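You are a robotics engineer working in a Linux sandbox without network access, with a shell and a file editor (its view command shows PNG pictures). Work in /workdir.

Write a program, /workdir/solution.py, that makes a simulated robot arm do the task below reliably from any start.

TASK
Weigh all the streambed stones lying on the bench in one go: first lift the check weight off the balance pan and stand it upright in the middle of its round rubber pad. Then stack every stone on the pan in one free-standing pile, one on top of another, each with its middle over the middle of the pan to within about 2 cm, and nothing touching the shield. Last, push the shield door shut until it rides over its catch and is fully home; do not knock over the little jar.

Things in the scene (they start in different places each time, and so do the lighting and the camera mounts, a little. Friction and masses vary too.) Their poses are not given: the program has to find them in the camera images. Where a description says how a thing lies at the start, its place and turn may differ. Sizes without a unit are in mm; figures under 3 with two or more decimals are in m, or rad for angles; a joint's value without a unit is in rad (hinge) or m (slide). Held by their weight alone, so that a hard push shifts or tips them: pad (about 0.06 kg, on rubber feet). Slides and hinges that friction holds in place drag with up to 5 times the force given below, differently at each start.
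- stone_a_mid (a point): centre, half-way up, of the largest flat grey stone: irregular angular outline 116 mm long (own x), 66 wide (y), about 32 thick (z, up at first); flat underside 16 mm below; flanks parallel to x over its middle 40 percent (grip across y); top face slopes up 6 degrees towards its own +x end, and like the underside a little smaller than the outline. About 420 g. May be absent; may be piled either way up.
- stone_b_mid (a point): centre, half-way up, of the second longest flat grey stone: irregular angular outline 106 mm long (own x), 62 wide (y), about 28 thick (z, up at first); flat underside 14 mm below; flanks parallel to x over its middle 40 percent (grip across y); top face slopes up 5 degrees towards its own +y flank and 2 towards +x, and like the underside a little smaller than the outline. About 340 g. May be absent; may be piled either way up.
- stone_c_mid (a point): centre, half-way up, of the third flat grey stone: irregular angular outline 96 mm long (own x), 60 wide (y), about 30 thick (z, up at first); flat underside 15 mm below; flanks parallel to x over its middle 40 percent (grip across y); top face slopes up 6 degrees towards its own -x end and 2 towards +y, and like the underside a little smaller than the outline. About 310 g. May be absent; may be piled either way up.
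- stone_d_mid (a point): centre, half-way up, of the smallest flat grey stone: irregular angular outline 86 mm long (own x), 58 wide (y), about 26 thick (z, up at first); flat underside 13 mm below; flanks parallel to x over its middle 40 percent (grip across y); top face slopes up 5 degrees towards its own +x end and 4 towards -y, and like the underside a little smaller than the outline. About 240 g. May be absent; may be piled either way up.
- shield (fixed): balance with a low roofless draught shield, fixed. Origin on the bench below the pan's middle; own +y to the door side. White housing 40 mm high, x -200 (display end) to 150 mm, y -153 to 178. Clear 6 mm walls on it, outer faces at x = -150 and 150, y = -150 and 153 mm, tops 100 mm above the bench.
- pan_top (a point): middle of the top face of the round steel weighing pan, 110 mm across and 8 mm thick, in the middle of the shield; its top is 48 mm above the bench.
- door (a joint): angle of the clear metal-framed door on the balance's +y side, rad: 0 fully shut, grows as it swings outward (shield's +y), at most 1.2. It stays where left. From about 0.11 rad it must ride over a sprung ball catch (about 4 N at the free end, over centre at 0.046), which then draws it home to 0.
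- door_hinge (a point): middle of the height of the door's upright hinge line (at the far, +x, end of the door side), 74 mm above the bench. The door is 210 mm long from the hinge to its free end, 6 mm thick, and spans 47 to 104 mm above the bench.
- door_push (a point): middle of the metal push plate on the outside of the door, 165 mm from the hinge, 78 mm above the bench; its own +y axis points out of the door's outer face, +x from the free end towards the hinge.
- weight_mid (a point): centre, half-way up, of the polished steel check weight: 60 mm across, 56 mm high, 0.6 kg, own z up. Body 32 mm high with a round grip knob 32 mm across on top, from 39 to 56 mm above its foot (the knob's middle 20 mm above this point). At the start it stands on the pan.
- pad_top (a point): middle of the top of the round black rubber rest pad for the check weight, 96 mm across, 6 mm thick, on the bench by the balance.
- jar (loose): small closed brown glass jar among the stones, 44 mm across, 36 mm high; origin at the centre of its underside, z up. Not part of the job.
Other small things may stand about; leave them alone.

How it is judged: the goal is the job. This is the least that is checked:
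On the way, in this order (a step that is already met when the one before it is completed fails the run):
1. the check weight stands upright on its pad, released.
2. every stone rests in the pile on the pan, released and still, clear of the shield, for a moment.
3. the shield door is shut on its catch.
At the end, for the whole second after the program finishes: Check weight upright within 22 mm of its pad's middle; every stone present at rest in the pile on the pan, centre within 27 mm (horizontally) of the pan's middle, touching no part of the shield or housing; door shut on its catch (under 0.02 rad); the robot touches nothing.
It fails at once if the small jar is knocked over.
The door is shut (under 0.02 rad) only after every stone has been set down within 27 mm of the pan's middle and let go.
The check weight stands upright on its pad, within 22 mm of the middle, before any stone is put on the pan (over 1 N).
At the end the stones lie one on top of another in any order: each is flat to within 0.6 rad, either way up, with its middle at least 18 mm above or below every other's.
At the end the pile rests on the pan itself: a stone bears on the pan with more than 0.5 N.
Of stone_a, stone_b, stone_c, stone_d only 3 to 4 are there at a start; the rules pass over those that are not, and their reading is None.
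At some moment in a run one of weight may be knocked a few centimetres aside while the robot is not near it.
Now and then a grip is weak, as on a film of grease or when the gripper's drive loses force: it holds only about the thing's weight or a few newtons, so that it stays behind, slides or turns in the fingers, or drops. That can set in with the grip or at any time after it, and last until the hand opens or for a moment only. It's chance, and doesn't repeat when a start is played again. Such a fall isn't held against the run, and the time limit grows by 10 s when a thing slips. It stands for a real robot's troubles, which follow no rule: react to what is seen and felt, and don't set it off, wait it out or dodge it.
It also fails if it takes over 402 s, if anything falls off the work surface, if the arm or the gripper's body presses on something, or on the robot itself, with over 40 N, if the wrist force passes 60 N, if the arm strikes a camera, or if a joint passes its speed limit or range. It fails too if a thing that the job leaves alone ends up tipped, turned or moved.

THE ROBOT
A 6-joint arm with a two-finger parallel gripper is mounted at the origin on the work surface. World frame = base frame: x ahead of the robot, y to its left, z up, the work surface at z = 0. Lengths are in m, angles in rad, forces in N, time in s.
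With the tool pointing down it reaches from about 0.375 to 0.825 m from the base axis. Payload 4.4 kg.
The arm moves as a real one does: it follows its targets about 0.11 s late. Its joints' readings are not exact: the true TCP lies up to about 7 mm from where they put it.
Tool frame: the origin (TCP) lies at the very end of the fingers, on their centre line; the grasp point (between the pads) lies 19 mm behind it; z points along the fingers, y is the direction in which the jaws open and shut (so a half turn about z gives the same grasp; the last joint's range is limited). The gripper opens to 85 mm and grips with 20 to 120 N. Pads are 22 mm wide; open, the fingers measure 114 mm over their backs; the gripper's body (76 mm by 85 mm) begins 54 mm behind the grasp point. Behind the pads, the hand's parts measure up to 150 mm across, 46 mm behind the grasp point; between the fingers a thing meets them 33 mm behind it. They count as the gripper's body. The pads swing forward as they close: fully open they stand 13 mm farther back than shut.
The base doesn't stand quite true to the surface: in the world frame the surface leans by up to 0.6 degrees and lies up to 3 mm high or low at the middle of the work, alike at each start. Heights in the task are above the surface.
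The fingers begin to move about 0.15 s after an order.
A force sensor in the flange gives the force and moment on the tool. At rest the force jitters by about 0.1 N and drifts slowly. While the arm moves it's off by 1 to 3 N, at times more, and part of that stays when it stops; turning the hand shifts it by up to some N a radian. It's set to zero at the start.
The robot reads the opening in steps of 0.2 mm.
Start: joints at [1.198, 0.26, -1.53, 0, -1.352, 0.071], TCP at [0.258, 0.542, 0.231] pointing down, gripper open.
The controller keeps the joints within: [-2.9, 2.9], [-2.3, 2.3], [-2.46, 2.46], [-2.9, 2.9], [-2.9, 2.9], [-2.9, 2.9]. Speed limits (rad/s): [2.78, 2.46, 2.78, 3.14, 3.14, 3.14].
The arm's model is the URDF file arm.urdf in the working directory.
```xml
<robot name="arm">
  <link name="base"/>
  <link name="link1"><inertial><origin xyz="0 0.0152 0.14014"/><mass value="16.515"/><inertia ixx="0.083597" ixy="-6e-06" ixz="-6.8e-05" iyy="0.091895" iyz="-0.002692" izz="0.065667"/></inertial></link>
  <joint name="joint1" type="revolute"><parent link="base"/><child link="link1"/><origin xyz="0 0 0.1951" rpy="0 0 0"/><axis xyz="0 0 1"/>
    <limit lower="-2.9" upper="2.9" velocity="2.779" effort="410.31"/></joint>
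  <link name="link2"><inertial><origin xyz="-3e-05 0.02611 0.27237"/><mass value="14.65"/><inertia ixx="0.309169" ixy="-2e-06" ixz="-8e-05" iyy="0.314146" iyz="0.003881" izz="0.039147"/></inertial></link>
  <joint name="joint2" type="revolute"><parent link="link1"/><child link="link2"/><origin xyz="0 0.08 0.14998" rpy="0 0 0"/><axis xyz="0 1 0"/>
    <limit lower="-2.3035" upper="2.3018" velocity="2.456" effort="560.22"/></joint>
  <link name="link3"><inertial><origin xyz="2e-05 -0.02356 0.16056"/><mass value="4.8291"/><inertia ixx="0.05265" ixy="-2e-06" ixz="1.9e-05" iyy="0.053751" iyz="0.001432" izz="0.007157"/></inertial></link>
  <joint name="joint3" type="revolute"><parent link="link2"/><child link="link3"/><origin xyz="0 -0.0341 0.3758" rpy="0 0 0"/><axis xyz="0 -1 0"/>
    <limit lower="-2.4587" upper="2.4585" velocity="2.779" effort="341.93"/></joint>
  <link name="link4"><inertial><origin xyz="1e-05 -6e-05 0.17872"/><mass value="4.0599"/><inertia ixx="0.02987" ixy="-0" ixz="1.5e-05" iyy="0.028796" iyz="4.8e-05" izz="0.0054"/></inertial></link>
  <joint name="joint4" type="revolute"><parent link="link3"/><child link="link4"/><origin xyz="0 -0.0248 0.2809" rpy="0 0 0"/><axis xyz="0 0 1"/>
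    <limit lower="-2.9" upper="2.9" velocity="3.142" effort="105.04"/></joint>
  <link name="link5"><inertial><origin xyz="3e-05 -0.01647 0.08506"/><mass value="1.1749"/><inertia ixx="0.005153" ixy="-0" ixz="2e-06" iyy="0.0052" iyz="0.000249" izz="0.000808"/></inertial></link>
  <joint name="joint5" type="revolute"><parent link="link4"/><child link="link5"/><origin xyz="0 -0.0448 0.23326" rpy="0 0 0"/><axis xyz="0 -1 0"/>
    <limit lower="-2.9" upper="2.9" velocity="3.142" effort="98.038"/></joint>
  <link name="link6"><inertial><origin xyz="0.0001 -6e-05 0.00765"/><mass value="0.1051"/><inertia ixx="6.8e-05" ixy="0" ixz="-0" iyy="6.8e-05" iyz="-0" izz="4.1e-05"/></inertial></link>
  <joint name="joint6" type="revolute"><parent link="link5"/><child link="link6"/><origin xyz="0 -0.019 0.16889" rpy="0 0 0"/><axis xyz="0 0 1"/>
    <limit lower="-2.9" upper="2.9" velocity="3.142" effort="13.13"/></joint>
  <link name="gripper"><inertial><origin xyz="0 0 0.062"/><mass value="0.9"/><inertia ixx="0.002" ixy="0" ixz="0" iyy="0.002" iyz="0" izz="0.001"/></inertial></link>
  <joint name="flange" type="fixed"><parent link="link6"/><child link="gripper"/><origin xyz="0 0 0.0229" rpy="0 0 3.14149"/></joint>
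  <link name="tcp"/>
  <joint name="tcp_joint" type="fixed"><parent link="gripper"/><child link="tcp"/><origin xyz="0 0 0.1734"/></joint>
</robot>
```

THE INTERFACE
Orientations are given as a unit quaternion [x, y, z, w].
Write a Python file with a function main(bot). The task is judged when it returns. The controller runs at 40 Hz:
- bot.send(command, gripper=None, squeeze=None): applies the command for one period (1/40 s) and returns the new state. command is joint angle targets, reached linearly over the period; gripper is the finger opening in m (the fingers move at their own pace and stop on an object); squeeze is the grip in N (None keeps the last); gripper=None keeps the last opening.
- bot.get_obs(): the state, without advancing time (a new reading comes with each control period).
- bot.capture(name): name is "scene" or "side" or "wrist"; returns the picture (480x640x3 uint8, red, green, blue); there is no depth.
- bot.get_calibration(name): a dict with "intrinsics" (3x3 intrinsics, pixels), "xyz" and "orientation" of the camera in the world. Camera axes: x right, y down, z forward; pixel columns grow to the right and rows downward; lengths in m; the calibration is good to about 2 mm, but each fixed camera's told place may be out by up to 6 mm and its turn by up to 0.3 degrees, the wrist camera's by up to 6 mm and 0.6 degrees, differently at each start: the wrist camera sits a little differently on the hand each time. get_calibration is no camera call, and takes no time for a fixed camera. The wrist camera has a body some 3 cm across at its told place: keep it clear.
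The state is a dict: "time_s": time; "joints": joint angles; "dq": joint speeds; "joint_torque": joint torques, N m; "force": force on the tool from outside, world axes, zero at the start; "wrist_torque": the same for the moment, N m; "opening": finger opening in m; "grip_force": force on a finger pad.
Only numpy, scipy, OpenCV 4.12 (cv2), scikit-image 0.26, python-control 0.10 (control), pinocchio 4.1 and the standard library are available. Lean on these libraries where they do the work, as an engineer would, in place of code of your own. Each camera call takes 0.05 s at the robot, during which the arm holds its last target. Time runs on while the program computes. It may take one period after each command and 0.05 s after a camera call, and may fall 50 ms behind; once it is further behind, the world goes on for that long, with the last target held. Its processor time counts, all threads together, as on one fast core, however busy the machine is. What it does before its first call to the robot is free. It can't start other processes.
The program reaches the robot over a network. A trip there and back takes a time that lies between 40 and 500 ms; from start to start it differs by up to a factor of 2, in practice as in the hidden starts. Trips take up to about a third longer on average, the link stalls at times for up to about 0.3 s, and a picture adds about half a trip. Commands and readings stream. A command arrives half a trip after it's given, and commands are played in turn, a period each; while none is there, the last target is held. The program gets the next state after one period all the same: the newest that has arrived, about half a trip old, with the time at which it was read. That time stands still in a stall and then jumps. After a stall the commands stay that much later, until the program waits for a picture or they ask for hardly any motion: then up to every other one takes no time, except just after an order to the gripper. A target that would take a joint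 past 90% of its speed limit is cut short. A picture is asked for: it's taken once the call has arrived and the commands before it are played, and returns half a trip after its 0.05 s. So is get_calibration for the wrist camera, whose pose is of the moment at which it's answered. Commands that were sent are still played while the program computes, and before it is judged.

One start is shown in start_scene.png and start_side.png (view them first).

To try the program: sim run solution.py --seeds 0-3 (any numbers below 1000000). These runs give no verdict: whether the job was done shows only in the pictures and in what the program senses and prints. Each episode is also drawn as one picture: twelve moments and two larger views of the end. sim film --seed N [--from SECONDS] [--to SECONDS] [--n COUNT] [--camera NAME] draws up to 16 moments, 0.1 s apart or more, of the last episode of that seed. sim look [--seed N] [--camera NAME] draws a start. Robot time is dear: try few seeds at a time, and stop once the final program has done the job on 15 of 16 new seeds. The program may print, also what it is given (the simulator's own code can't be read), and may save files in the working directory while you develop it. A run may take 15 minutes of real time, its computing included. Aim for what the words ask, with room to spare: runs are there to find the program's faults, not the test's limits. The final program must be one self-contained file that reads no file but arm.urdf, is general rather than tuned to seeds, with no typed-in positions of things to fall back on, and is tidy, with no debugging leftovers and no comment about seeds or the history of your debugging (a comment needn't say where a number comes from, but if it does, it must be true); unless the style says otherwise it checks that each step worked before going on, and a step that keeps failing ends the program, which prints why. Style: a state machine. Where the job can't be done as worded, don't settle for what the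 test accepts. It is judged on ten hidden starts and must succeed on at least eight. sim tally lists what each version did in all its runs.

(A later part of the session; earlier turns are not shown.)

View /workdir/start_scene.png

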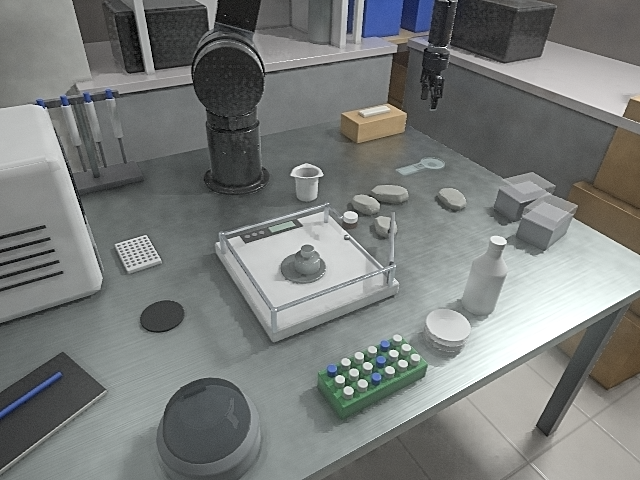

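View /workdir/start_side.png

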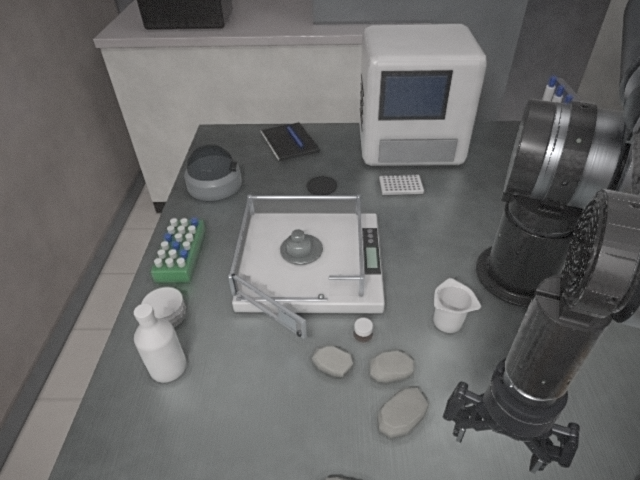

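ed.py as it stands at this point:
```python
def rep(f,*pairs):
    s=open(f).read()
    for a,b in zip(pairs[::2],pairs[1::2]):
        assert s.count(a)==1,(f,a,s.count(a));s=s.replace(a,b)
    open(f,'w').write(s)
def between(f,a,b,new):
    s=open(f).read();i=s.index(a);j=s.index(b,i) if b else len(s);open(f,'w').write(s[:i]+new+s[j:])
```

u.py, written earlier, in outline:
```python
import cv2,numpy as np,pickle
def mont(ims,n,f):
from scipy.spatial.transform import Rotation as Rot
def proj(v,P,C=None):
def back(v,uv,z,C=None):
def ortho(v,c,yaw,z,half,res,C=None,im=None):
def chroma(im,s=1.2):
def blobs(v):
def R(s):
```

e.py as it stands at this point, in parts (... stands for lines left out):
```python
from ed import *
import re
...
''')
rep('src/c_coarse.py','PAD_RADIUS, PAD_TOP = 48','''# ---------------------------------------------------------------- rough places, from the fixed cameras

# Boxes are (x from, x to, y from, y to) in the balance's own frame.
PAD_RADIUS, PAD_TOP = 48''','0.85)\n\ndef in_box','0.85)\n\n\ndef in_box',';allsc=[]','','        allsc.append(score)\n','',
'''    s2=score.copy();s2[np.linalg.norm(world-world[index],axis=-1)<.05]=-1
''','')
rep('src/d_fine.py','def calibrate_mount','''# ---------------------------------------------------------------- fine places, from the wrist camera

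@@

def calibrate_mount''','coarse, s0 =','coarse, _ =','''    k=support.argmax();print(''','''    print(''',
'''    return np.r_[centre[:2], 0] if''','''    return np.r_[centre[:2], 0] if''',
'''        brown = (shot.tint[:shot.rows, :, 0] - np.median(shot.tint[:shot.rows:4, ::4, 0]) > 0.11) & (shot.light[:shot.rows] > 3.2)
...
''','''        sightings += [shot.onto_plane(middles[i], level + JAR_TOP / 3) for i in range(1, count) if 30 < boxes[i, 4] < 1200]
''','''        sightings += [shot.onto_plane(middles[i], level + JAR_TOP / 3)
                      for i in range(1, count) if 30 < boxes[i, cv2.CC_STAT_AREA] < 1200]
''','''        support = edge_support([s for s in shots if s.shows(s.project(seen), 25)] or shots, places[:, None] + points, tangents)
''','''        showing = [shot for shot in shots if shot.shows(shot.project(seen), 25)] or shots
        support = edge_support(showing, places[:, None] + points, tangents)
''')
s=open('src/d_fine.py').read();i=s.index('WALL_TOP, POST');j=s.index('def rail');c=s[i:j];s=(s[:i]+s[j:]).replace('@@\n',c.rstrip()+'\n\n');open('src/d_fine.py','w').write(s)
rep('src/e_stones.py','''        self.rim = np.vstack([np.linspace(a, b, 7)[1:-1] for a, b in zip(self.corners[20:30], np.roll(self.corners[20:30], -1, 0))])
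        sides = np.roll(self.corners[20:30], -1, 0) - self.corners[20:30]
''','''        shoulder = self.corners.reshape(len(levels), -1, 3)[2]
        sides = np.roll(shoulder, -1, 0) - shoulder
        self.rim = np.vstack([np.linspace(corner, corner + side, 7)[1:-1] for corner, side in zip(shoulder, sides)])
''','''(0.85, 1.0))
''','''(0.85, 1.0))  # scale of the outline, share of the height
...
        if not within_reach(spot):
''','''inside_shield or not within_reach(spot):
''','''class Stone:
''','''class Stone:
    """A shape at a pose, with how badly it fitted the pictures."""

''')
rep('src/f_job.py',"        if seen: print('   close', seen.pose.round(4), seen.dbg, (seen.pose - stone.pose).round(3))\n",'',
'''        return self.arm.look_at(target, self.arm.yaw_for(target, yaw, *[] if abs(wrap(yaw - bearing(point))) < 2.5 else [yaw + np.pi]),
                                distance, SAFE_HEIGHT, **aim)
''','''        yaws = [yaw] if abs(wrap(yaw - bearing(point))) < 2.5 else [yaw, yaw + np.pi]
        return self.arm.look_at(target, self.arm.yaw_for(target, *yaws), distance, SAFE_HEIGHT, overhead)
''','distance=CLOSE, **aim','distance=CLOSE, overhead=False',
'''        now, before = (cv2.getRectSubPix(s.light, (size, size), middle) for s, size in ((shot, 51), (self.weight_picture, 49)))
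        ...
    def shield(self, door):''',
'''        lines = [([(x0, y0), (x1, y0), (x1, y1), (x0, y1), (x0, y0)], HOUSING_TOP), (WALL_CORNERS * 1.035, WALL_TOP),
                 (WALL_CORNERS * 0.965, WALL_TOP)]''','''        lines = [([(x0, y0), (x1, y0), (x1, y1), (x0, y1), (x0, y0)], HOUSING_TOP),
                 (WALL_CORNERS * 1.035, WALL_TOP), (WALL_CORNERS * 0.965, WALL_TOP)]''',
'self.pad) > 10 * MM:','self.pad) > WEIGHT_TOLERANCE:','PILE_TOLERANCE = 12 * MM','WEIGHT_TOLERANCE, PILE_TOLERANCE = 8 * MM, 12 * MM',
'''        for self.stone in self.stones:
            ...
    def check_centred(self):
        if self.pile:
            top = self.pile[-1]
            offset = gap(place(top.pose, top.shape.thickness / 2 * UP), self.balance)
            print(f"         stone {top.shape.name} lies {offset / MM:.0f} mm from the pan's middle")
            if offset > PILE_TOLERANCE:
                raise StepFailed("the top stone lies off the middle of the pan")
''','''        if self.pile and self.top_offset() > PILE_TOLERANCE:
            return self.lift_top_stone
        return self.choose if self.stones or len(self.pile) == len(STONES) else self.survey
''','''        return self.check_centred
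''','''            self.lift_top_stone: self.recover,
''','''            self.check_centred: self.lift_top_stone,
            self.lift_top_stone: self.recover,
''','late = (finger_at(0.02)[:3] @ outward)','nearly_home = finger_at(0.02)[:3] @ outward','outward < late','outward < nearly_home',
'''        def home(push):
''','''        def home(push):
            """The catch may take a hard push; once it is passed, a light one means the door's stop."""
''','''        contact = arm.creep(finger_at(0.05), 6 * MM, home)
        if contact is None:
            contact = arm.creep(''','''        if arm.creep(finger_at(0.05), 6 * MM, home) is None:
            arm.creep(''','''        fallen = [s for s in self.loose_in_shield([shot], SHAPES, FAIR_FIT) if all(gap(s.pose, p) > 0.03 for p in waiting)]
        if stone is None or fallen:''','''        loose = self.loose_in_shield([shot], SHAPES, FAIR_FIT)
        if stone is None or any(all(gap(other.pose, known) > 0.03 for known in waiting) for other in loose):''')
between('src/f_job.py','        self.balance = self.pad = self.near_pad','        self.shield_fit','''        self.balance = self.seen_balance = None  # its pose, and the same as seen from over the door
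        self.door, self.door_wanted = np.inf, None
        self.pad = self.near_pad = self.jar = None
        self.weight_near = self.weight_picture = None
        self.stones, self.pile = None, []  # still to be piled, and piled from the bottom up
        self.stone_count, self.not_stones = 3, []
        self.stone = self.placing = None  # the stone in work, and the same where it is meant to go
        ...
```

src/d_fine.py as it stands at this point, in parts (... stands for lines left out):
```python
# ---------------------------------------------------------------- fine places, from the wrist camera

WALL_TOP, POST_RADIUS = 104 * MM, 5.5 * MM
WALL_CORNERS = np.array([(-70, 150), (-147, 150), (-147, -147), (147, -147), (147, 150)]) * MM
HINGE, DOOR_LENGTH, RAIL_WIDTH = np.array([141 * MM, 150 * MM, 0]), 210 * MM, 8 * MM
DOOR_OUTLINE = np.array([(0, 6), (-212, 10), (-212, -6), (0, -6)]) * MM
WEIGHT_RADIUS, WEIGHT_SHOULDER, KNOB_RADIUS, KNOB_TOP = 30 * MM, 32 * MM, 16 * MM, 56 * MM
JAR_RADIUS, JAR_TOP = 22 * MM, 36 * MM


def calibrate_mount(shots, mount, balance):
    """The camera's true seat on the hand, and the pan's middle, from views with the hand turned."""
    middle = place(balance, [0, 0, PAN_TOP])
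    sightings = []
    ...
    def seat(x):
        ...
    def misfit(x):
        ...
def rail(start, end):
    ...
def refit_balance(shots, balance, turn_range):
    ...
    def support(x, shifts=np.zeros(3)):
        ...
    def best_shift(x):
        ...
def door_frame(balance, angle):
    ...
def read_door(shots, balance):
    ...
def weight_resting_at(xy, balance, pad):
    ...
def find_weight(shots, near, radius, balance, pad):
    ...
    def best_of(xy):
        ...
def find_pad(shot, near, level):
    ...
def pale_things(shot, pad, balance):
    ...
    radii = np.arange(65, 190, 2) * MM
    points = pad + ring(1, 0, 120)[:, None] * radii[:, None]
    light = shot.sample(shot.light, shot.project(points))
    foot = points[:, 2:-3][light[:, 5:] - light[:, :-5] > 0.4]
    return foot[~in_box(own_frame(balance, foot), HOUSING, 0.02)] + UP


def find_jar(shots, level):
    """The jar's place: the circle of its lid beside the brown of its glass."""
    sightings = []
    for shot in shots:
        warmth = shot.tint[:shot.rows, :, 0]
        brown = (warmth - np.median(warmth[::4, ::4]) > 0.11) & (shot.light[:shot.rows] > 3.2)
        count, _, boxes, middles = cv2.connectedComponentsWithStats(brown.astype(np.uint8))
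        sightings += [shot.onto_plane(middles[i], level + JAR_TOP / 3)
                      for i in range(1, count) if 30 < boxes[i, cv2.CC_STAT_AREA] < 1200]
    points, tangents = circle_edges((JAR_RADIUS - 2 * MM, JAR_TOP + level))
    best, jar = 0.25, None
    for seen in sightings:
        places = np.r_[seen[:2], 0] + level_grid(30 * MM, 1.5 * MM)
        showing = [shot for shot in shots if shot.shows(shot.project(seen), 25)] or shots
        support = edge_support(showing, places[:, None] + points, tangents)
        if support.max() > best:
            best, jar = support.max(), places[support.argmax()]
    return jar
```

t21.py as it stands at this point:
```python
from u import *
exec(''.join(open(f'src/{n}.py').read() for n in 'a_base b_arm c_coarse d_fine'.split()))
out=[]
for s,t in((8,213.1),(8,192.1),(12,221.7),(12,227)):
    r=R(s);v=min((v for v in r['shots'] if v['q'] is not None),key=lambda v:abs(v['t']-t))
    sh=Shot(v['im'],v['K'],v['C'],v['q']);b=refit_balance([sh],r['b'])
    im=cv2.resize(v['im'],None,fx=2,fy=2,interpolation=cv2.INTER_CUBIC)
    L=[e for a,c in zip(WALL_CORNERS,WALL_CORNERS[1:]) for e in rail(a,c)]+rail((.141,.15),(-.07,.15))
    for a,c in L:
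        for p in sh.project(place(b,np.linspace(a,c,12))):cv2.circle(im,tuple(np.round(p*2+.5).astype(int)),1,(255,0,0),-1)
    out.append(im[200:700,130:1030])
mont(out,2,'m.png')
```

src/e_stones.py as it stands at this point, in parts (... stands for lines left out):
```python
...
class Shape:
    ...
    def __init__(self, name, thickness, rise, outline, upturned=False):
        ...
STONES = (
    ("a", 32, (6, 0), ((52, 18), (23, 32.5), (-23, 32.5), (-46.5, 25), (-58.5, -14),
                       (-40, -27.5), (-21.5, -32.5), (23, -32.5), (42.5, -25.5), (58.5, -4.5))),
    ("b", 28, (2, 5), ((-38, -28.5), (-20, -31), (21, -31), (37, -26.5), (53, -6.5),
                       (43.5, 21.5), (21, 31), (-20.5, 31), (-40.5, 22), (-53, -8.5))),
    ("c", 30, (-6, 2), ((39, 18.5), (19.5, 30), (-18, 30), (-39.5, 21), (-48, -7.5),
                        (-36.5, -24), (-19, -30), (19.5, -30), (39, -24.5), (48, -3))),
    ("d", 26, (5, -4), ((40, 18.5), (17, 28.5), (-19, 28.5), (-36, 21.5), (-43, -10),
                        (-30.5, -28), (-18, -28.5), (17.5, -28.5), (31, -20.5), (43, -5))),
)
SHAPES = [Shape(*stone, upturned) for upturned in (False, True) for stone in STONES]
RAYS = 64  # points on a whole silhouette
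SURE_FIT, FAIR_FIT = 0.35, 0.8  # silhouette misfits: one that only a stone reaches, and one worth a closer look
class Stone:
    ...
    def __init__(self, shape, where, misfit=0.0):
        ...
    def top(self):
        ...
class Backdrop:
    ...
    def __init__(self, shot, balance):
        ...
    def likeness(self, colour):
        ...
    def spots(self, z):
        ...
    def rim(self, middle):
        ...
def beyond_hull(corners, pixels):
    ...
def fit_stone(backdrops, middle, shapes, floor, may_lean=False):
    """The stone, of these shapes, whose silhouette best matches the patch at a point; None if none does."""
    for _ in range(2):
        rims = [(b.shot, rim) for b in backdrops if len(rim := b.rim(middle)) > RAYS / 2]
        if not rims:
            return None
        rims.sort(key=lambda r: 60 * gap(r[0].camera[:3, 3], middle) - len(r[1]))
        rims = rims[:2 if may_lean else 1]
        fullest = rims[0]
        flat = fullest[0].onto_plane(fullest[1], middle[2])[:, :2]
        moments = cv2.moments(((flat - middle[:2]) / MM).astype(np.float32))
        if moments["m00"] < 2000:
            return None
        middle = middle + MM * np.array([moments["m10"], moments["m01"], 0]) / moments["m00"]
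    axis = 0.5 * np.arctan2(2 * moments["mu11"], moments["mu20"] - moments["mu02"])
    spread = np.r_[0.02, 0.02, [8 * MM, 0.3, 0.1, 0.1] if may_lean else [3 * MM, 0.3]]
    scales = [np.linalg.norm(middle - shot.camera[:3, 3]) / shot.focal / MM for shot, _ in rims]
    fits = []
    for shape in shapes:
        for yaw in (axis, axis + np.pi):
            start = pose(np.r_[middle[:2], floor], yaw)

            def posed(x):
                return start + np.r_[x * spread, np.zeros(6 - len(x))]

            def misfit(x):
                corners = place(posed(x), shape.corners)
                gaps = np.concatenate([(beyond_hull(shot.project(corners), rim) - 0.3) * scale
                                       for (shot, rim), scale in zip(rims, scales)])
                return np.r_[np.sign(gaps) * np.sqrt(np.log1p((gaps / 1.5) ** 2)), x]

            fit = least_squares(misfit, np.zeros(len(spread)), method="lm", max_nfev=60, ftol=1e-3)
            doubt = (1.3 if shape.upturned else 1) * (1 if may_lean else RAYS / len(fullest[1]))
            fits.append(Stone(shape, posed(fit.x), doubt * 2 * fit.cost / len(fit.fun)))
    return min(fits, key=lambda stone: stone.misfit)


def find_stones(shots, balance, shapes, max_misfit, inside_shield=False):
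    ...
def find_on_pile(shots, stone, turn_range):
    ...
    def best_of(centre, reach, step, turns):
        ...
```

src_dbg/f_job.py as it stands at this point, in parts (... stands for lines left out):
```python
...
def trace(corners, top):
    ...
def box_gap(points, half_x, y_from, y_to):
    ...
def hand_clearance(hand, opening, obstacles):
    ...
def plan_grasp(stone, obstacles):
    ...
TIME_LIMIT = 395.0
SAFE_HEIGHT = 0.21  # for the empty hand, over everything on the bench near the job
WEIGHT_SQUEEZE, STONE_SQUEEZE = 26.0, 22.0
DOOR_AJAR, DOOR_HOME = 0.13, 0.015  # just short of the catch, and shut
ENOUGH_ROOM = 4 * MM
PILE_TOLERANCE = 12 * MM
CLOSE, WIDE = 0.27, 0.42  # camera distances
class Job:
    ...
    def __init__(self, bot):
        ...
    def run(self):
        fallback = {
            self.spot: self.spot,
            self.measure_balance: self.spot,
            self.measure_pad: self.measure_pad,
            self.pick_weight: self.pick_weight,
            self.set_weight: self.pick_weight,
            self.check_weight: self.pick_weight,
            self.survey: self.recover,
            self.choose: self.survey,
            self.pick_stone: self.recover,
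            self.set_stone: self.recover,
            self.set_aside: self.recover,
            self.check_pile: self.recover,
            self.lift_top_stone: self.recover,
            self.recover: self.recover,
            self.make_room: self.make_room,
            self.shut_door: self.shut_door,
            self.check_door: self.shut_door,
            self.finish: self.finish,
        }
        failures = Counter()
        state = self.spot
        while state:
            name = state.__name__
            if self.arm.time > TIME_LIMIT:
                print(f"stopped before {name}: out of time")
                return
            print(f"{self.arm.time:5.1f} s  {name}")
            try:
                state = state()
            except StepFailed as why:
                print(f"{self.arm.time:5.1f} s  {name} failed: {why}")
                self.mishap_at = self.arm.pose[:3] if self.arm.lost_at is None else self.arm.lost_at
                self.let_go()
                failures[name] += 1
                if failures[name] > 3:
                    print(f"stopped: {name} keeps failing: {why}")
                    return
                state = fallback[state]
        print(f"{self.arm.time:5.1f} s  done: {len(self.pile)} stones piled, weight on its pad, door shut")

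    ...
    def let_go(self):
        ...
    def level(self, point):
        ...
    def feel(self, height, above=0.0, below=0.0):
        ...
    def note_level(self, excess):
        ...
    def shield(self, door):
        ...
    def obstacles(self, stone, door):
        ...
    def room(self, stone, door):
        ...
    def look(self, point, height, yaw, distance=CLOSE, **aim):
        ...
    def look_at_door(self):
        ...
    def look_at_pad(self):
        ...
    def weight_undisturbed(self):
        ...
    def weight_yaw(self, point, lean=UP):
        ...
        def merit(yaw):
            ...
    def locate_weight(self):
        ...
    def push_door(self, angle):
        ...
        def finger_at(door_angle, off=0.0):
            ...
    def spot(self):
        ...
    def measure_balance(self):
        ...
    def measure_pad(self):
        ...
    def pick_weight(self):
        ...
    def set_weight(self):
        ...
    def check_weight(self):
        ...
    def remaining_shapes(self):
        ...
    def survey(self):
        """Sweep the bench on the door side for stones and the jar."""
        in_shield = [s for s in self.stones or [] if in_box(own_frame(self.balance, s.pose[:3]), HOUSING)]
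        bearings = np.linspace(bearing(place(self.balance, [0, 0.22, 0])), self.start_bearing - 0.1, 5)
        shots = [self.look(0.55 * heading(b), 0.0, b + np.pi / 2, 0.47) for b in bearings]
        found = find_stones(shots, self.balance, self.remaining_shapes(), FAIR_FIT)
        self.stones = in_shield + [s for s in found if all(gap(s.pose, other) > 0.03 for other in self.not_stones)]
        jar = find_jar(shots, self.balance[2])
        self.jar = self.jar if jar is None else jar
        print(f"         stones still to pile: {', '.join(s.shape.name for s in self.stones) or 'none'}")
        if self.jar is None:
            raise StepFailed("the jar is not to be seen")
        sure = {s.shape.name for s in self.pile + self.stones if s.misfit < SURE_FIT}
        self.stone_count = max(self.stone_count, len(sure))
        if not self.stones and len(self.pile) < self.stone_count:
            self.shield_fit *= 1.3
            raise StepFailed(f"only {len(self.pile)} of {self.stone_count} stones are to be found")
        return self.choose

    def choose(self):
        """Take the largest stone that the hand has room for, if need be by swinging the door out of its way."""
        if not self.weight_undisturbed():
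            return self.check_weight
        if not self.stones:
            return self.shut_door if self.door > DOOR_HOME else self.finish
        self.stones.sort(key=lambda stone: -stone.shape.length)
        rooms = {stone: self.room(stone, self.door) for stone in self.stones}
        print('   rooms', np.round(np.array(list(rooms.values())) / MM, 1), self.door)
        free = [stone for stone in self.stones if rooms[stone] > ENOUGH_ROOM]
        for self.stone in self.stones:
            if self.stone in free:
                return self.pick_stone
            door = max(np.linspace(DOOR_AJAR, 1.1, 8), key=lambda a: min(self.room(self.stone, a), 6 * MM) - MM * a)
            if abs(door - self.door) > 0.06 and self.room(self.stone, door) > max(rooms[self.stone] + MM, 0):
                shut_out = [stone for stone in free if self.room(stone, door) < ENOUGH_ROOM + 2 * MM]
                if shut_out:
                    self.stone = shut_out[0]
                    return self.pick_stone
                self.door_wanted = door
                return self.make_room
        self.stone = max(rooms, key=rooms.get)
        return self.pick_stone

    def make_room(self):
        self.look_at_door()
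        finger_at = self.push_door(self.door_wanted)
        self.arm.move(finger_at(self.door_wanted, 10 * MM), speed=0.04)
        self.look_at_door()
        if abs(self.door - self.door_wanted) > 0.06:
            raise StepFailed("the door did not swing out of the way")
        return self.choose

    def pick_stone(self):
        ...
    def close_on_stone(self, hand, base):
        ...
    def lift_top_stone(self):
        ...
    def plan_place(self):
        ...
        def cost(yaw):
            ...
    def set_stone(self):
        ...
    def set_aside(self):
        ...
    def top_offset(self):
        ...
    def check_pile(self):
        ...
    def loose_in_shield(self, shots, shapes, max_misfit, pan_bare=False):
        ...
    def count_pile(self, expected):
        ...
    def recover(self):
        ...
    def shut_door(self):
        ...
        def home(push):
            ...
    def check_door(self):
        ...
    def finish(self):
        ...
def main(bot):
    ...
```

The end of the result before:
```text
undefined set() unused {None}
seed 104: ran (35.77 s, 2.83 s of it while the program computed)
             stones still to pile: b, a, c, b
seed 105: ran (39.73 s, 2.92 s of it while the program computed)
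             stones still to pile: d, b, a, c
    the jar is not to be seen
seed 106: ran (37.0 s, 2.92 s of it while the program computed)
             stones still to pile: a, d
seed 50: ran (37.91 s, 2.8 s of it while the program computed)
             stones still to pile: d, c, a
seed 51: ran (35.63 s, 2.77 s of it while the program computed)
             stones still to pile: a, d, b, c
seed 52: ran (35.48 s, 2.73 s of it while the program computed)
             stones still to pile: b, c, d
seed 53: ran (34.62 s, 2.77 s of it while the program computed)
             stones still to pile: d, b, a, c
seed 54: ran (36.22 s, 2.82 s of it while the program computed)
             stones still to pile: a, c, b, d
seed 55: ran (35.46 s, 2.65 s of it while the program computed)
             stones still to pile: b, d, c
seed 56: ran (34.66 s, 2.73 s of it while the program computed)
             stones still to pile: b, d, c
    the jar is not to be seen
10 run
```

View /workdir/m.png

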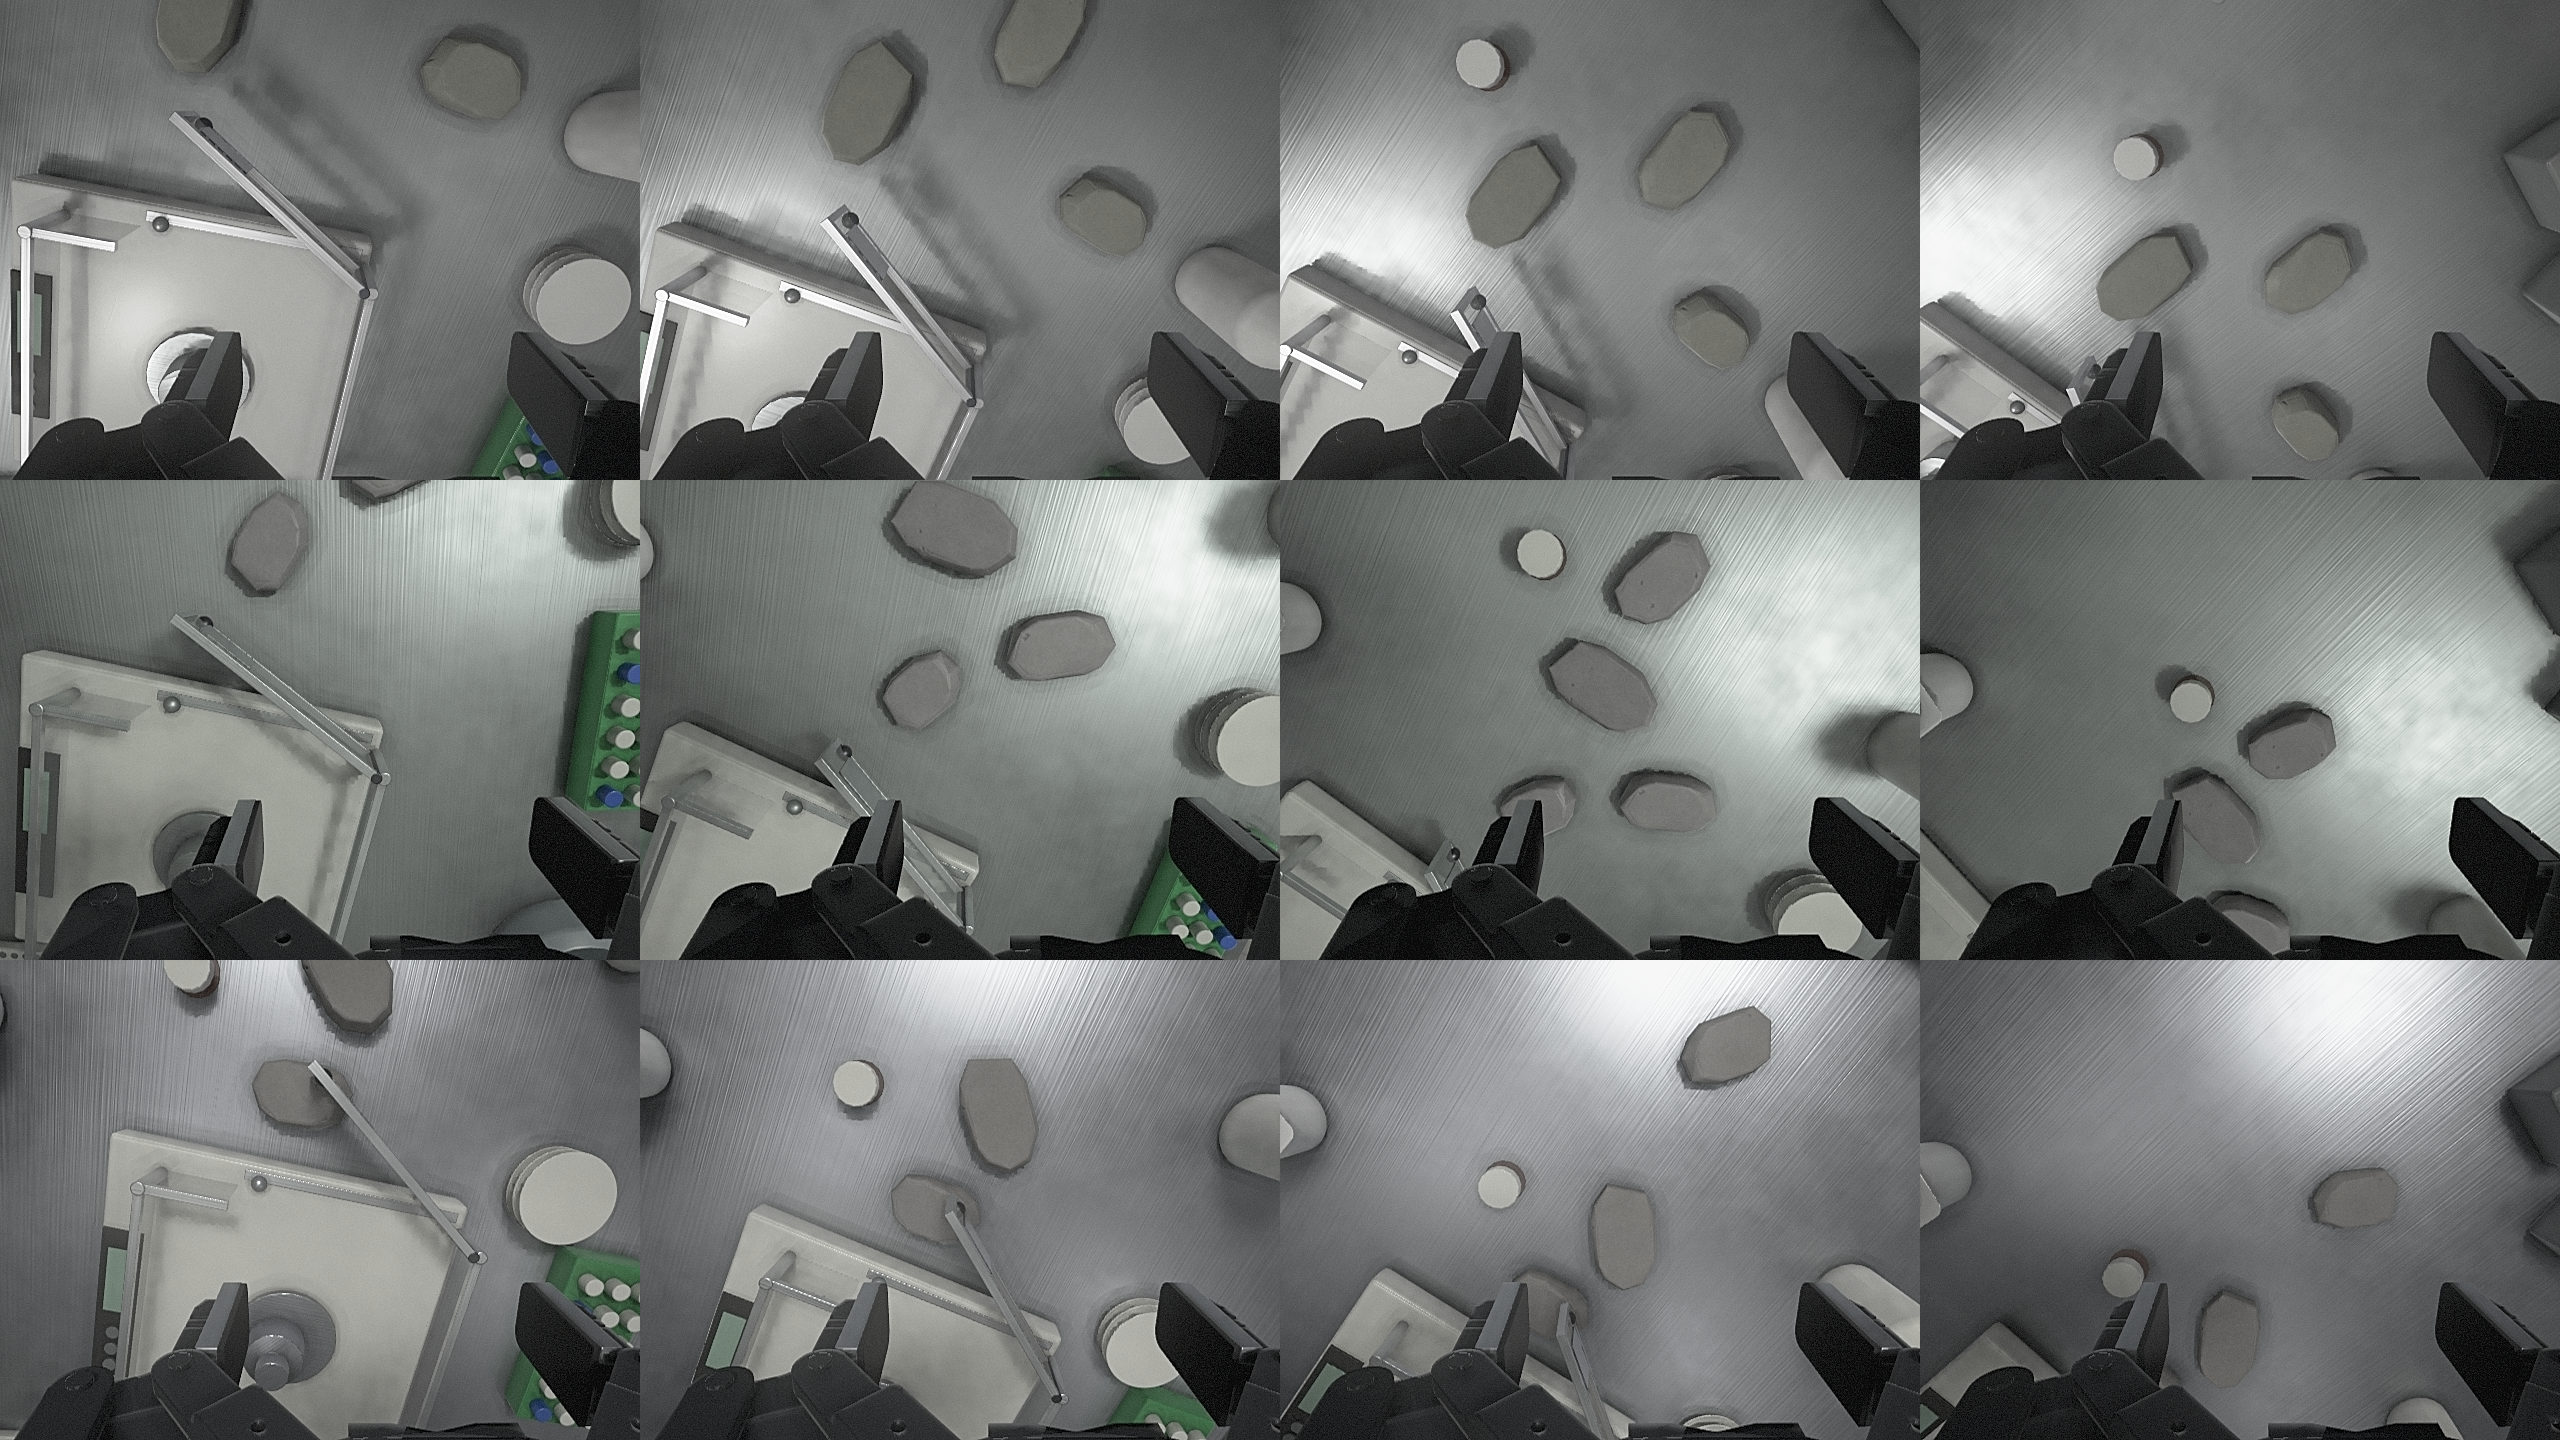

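```bash
cd /workdir && ls probe.txt force.txt inject.txt 2>/dev/null; cat > e.py <<'E'
from ed import *
between('src/d_fine.py','def find_jar',None,'''def find_jar(shots, balance):
    """The jar's place: a pale disc of its lid's size, at its lid's height in every picture; None if not there."""
    z, step = balance[2] + JAR_TOP, 2 * MM
    radius = np.linalg.norm(grid(*[np.arange(-15, 16) * step] * 2), axis=-1)
    lid, around = radius < LID_RADIUS - 2 * MM, np.abs(radius - LID_RADIUS - 5 * MM) < 3 * MM
    kernel = (lid / lid.sum() - around / around.sum()).astype(np.float32)
    points, tangents = circle_edges((LID_RADIUS, z))
    best, jar = 0.4, None
    for shot in shots:
        world = shot.onto_plane([320, 150], z)[:2] + grid(*[np.arange(-0.34, 0.34, step)] * 2)
        places = np.dstack([world, np.full(world.shape[:2], z)])
        pale = cv2.filter2D(shot.plan(shot.light, world, z), -1, kernel) * shot.shows(shot.project(places), 25)
        peaks = (pale == cv2.dilate(pale, np.ones((21, 21)))) & (pale > 0.08)
        for seen in places[peaks & ~in_box(own_frame(balance, places), HOUSING)]:
            near = seen * [1, 1, 0] + level_grid(6 * MM, MM)
            showing = [other for other in shots if other.shows(other.project(seen), 25)]
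            support = np.mean([edge_support([other], near[:, None] + points, tangents).max() for other in showing])
            DBG.append((round(float(support),2),len(showing),seen[:2].round(3),round(float(pale[(places==seen).all(-1)][0]),2)))
            if support > best:
                best, jar = support, seen * [1, 1, 0]
    return jar
''')
rep('src/d_fine.py','JAR_RADIUS, JAR_TOP = 22 * MM, 36 * MM','JAR_RADIUS, LID_RADIUS, JAR_TOP = 22 * MM, 20 * MM, 36 * MM')
E
python e.py && cat > t23.py <<'E'
from u import *
import time
exec(''.join(open(f'src/{n}.py').read() for n in 'a_base b_arm c_coarse d_fine e_stones'.split()))
def survey(s):
    r=R(s);S=[v for v in r['shots'] if v['q'] is not None]
    i=next(i for i in range(len(S)-4) if all(abs(np.hypot(*back(v,[320,240-.18*v['K'][0,0]],r['b'][2])[:2])-.55)<.012 and v['C'][2,3]>.42 and v['C'][1,3]>-.1 for v in S[i:i+5]))
    return [Shot(v['im'],v['K'],v['C'],v['q']) for v in S[i:i+5]],r['b']
SEEDS=[6,8,12,27,40,41,42,104,105,106]+list(range(50,57))
if __name__=='__main__':
  for s in SEEDS:
    shots,b=survey(s);DBG=[];t=time.time();j=find_jar(shots,b);t=time.time()-t
    DBG.sort(key=lambda d:-d[0]);o=[d for d in DBG if j is None or gap(d[2],j)>.02]
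    print(s,round(t,2),DBG[0],'| next',o[:1],len(DBG))
E
python t23.py
```

```bash
cd /workdir && sim film --seed 104 --from 30 --to 35 --n 2 >/dev/null; python -c "
from u import *
v=R(104)['shots'][-5]
p=back(v,[[565,135],[472,78]],0.0);print(p,np.hypot(p[:,0],p[:,1]),np.linalg.norm(p[0]-p[1]))"
```

View /workdir/pics/film_88_104.png

```text
6 0.32 (0.74, 2, array([0.42 , 0.148]), 0.28) | next [(0.4, 1, array([0.794, 0.262]), 0.1)] 75
8 0.3 (0.73, 3, array([0.392, 0.192]), 0.5) | next [(0.35, 2, array([0.476, 0.265]), 0.19)] 60
12 0.32 (0.88, 2, array([0.363, 0.33 ]), 0.49) | next [(0.37, 1, array([ 0.847, -0.009]), 0.22)] 68
27 0.37 (0.81, 3, array([0.305, 0.293]), 0.57) | next [(0.42, 2, array([0.428, 0.21 ]), 0.23)] 77
40 0.32 (0.88, 3, array([0.416, 0.339]), 0.7) | next [(0.47, 2, array([0.214, 0.168]), 0.3)] 66
41 0.31 (0.83, 2, array([0.4  , 0.351]), 0.39) | next [(0.37, 3, array([0.51 , 0.455]), 0.19)] 68
42 0.28 (0.87, 2, array([0.321, 0.267]), 0.65) | next [(0.39, 1, array([0.225, 0.161]), 0.13)] 63
104 0.3 (0.84, 3, array([0.294, 0.347]), 0.54) | next [(0.32, 2, array([0.498, 0.15 ]), 0.12)] 61
105 0.32 (0.9, 2, array([0.398, 0.311]), 0.53) | next [(0.44, 2, array([0.23, 0.16]), 0.24)] 72
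106 0.27 (0.88, 2, array([0.406, 0.209]), 0.42) | next [(0.47, 1, array([0.208, 0.171]), 0.23)] 54
50 0.37 (0.68, 2, array([0.308, 0.286]), 0.5) | next [(0.34, 2, array([0.616, 0.352]), 0.18)] 80
51 0.34 (0.9, 2, array([0.346, 0.348]), 0.61) | next [(0.52, 1, array([0.21, 0.17]), 0.32)] 71
52 0.35 (0.82, 3, array([0.273, 0.343]), 0.54) | next [(0.36, 2, array([0.219, 0.167]), 0.1)] 73
53 0.34 (0.78, 3, array([0.419, 0.231]), 0.46) | next [(0.32, 3, array([0.517, 0.273]), 0.12)] 72
54 0.31 (0.82, 2, array([0.431, 0.141]), 0.35) | next [(0.38, 2, array([0.346, 0.359]), 0.26)] 67
55 0.28 (0.86, 2, array([0.404, 0.122]), 0.44) | next [(0.43, 1, array([0.208, 0.17 ]), 0.27)] 57
56 0.3 (0.89, 2, array([0.395, 0.3  ]), 0.51) | next [(0.37, 2, array([0.224, 0.155]), 0.14)] 60
```

```text
[[0.7518 0.2559 0.    ]
 [0.6441 0.279  0.    ]] [0.7942 0.7019] 0.11015862884695544
```

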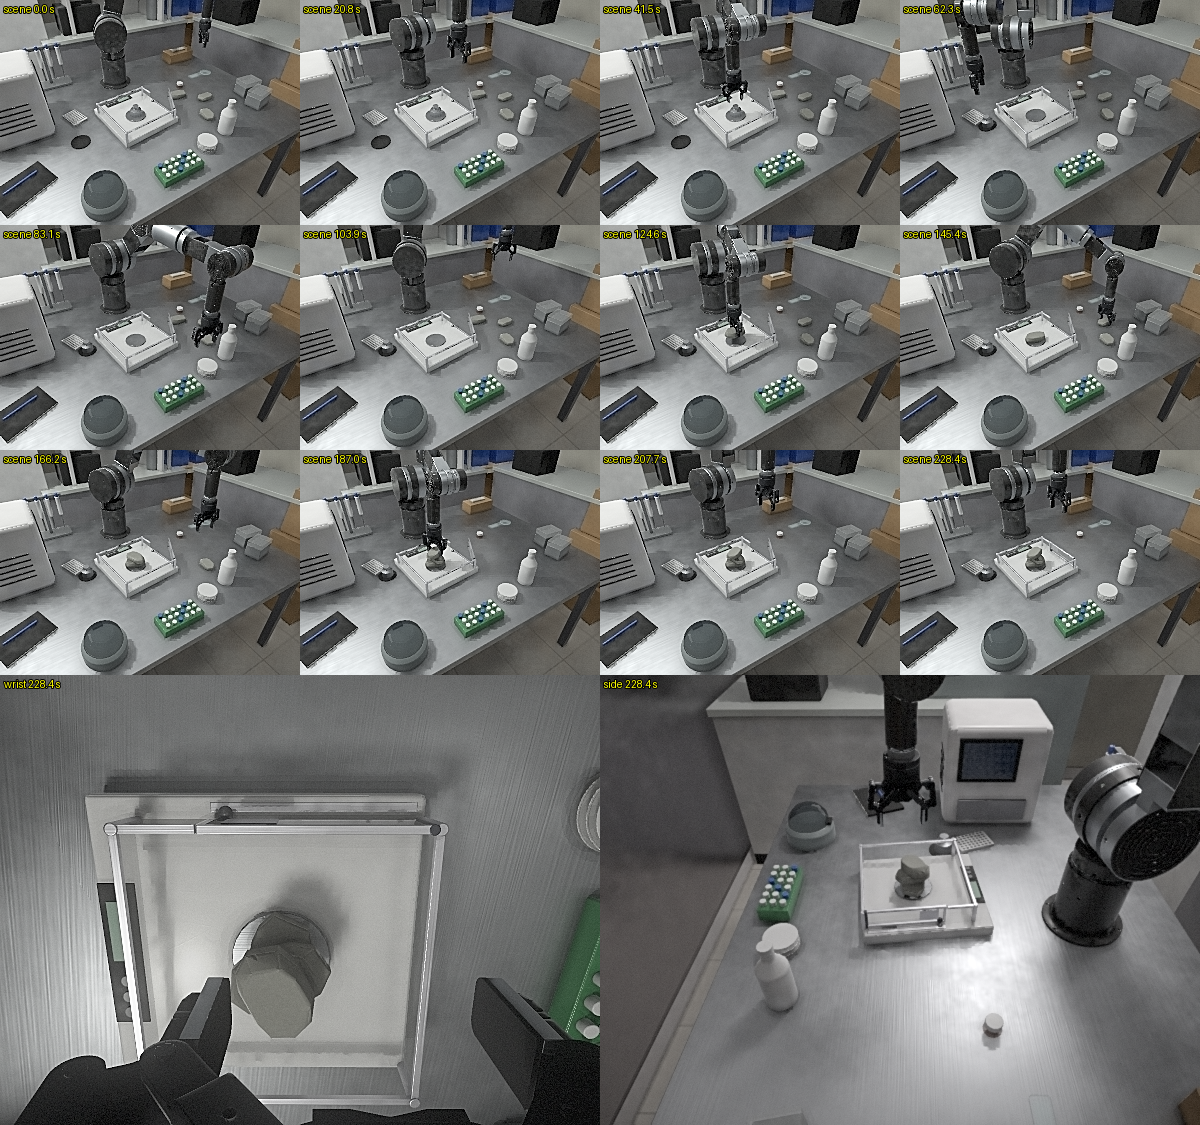

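```bash
cd /workdir && python - <<'E'
import cv2,numpy as np,glob
o=[]
for s in (101,103,104,108):
    im=cv2.imread(sorted(glob.glob(f'pics/film_8*_{s}.png'))[0])
    o.append(np.vstack([cv2.resize(im[y+95:y+160,x+50:x+125],None,fx=6,fy=6,interpolation=cv2.INTER_CUBIC) for x,y in((0,0),(900,450))]))
cv2.imwrite('m.png',np.hstack(o))
E
cat > e.py <<'E'
from ed import *
import re
s=open('src/d_fine.py').read();s=re.sub(r' *DBG.append.*\n','',s).replace('best, jar = 0.4, None','best, jar = 0.45, None');open('src/d_fine.py','w').write(s)
rep('src/e_stones.py','''            doubt = (1.3 if shape.upturned else 1) * (1 if may_lean else RAYS / len(fullest[1]))
''','''            doubt = 1.3 if shape.upturned else 1.0
''','''    for _ in range(2):
        rims = [(b.shot, rim) for b in backdrops if len(rim := b.rim(middle)) > RAYS / 2]''','''    # Tall things that reach in from a picture's edge can pass for part of a stone, but not for a whole one.
    for least in (RAYS / 2, RAYS / 2 if may_lean else 0.85 * RAYS):
        rims = [(b.shot, rim) for b in backdrops if len(rim := b.rim(middle)) > least]''')
rep('src/f_job.py','find_jar(shots, self.balance[2])','find_jar(shots, self.balance)',
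'''        """Sweep the bench on the door side for stones and the jar."""
''','''        """Sweep the bench on the door side for stones and the jar, with the door swung in so that it hides none."""
        if self.door > DOOR_AJAR + 0.1:
            self.door_wanted, self.after_door = DOOR_AJAR, self.survey
            return self.swing_door
''','''                self.door_wanted = door
                return self.make_room''','''                self.door_wanted, self.after_door = door, self.choose
                return self.swing_door''','self.door, self.door_wanted = np.inf, None','self.door, self.door_wanted, self.after_door = np.inf, None, None',
'self.make_room: self.make_room','self.swing_door: self.swing_door','def make_room(self):\n','def swing_door(self):\n        """Move the door out of the way, but never as far as its catch."""\n',
'''out of the way")
        return self.choose''','''out of the way")
        return self.after_door''')
E
python e.py && cat > t24.py <<'E'
exec(open('t23.py').read().split("if __name__")[0])
for s in SEEDS:
    shots,b=survey(s);c=find_stones(shots,b,SHAPES[:4],3.0)
    print(s,[(x.shape.name,round(float(x.misfit),2),own_frame(b,x.pose[:3])[:2].round(2).tolist(),round(float(np.hypot(*x.pose[:2])),2)) for x in c])
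E
python t24.py
```

View /workdir/m.png

```text
6 [('c', 0.07, [0.08, 0.26], 0.54), ('b', 0.15, [0.13, 0.39], 0.63), ('a', 0.35, [0.16, 0.52], 0.71), ('d', 0.25, [0.02, 0.58], 0.64)]
8 [('a', 0.21, [0.04, 0.26], 0.54), ('d', 0.06, [-0.02, 0.35], 0.53), ('b', 0.23, [0.06, 0.55], 0.71)]
12 [('d', 0.31, [0.01, 0.27], 0.52), ('b', 0.09, [-0.1, 0.37], 0.48), ('c', 0.05, [0.04, 0.41], 0.61), ('a', 0.16, [-0.1, 0.58], 0.64)]
27 [('d', 0.3, [-0.06, 0.28], 0.49), ('b', 0.05, [0.07, 0.26], 0.62), ('a', 0.17, [0.15, 0.34], 0.71)]
40 [('c', 0.13, [-0.17, 0.29], 0.43), ('d', 0.08, [-0.07, 0.29], 0.52), ('b', 0.15, [0.1, 0.36], 0.71)]
41 [('c', 0.06, [0.05, 0.38], 0.58), ('a', 0.17, [0.08, 0.5], 0.65), ('b', 0.14, [-0.15, 0.46], 0.43), ('d', 0.21, [0.07, 0.63], 0.71)]
42 [('d', 0.2, [-0.04, 0.43], 0.52), ('d', 2.33, [-0.2, 0.5], 0.43), ('c', 0.09, [0.09, 0.56], 0.7), ('b', 0.11, [-0.15, 0.58], 0.53), ('a', 0.17, [-0.09, 0.7], 0.65)]
104 [('a', 0.14, [-0.05, 0.35], 0.47), ('c', 0.15, [0.21, 0.34], 0.7), ('b', 0.07, [0.08, 0.47], 0.64)]
105 [('d', 0.06, [0.01, 0.32], 0.52), ('b', 0.1, [0.11, 0.42], 0.65), ('a', 0.06, [-0.03, 0.46], 0.56), ('c', 0.11, [-0.06, 0.58], 0.61)]
106 [('d', 1.05, [-0.04, 0.24], 0.53), ('a', 0.11, [-0.01, 0.36], 0.59), ('d', 0.11, [-0.05, 0.56], 0.68), ('a', 2.85, [-0.29, 0.72], 0.67)]
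50 [('b', 1.24, [-0.02, 0.25], 0.5), ('d', 0.05, [-0.06, 0.38], 0.51), ('c', 0.04, [-0.03, 0.48], 0.59), ('a', 0.28, [0.1, 0.5], 0.71)]
51 [('a', 0.08, [0.04, 0.37], 0.55), ('d', 0.32, [0.19, 0.4], 0.7), ('b', 0.07, [-0.08, 0.39], 0.45), ('c', 0.19, [0.09, 0.49], 0.65)]
52 [('b', 0.12, [0.04, 0.35], 0.66), ('c', 0.05, [-0.08, 0.43], 0.58), ('d', 0.07, [-0.2, 0.52], 0.54)]
53 [('d', 0.06, [0.1, 0.31], 0.59), ('b', 0.08, [0.22, 0.28], 0.7), ('a', 0.12, [0.07, 0.45], 0.58), ('c', 0.07, [-0.02, 0.52], 0.53)]
54 [('a', 0.06, [0.08, 0.34], 0.56), ('c', 0.05, [-0.15, 0.49], 0.47), ('b', 0.07, [-0.02, 0.51], 0.57), ('d', 0.21, [0.01, 0.67], 0.71)]
55 [('d', 2.36, [-0.13, 0.28], 0.44), ('b', 0.11, [0.06, 0.47], 0.69), ('d', 0.15, [-0.04, 0.6], 0.69), ('c', 0.18, [-0.22, 0.56], 0.54)]
56 [('b', 0.07, [0.17, 0.32], 0.67), ('d', 0.06, [0.06, 0.37], 0.58), ('c', 0.3, [0.13, 0.49], 0.69)]
```

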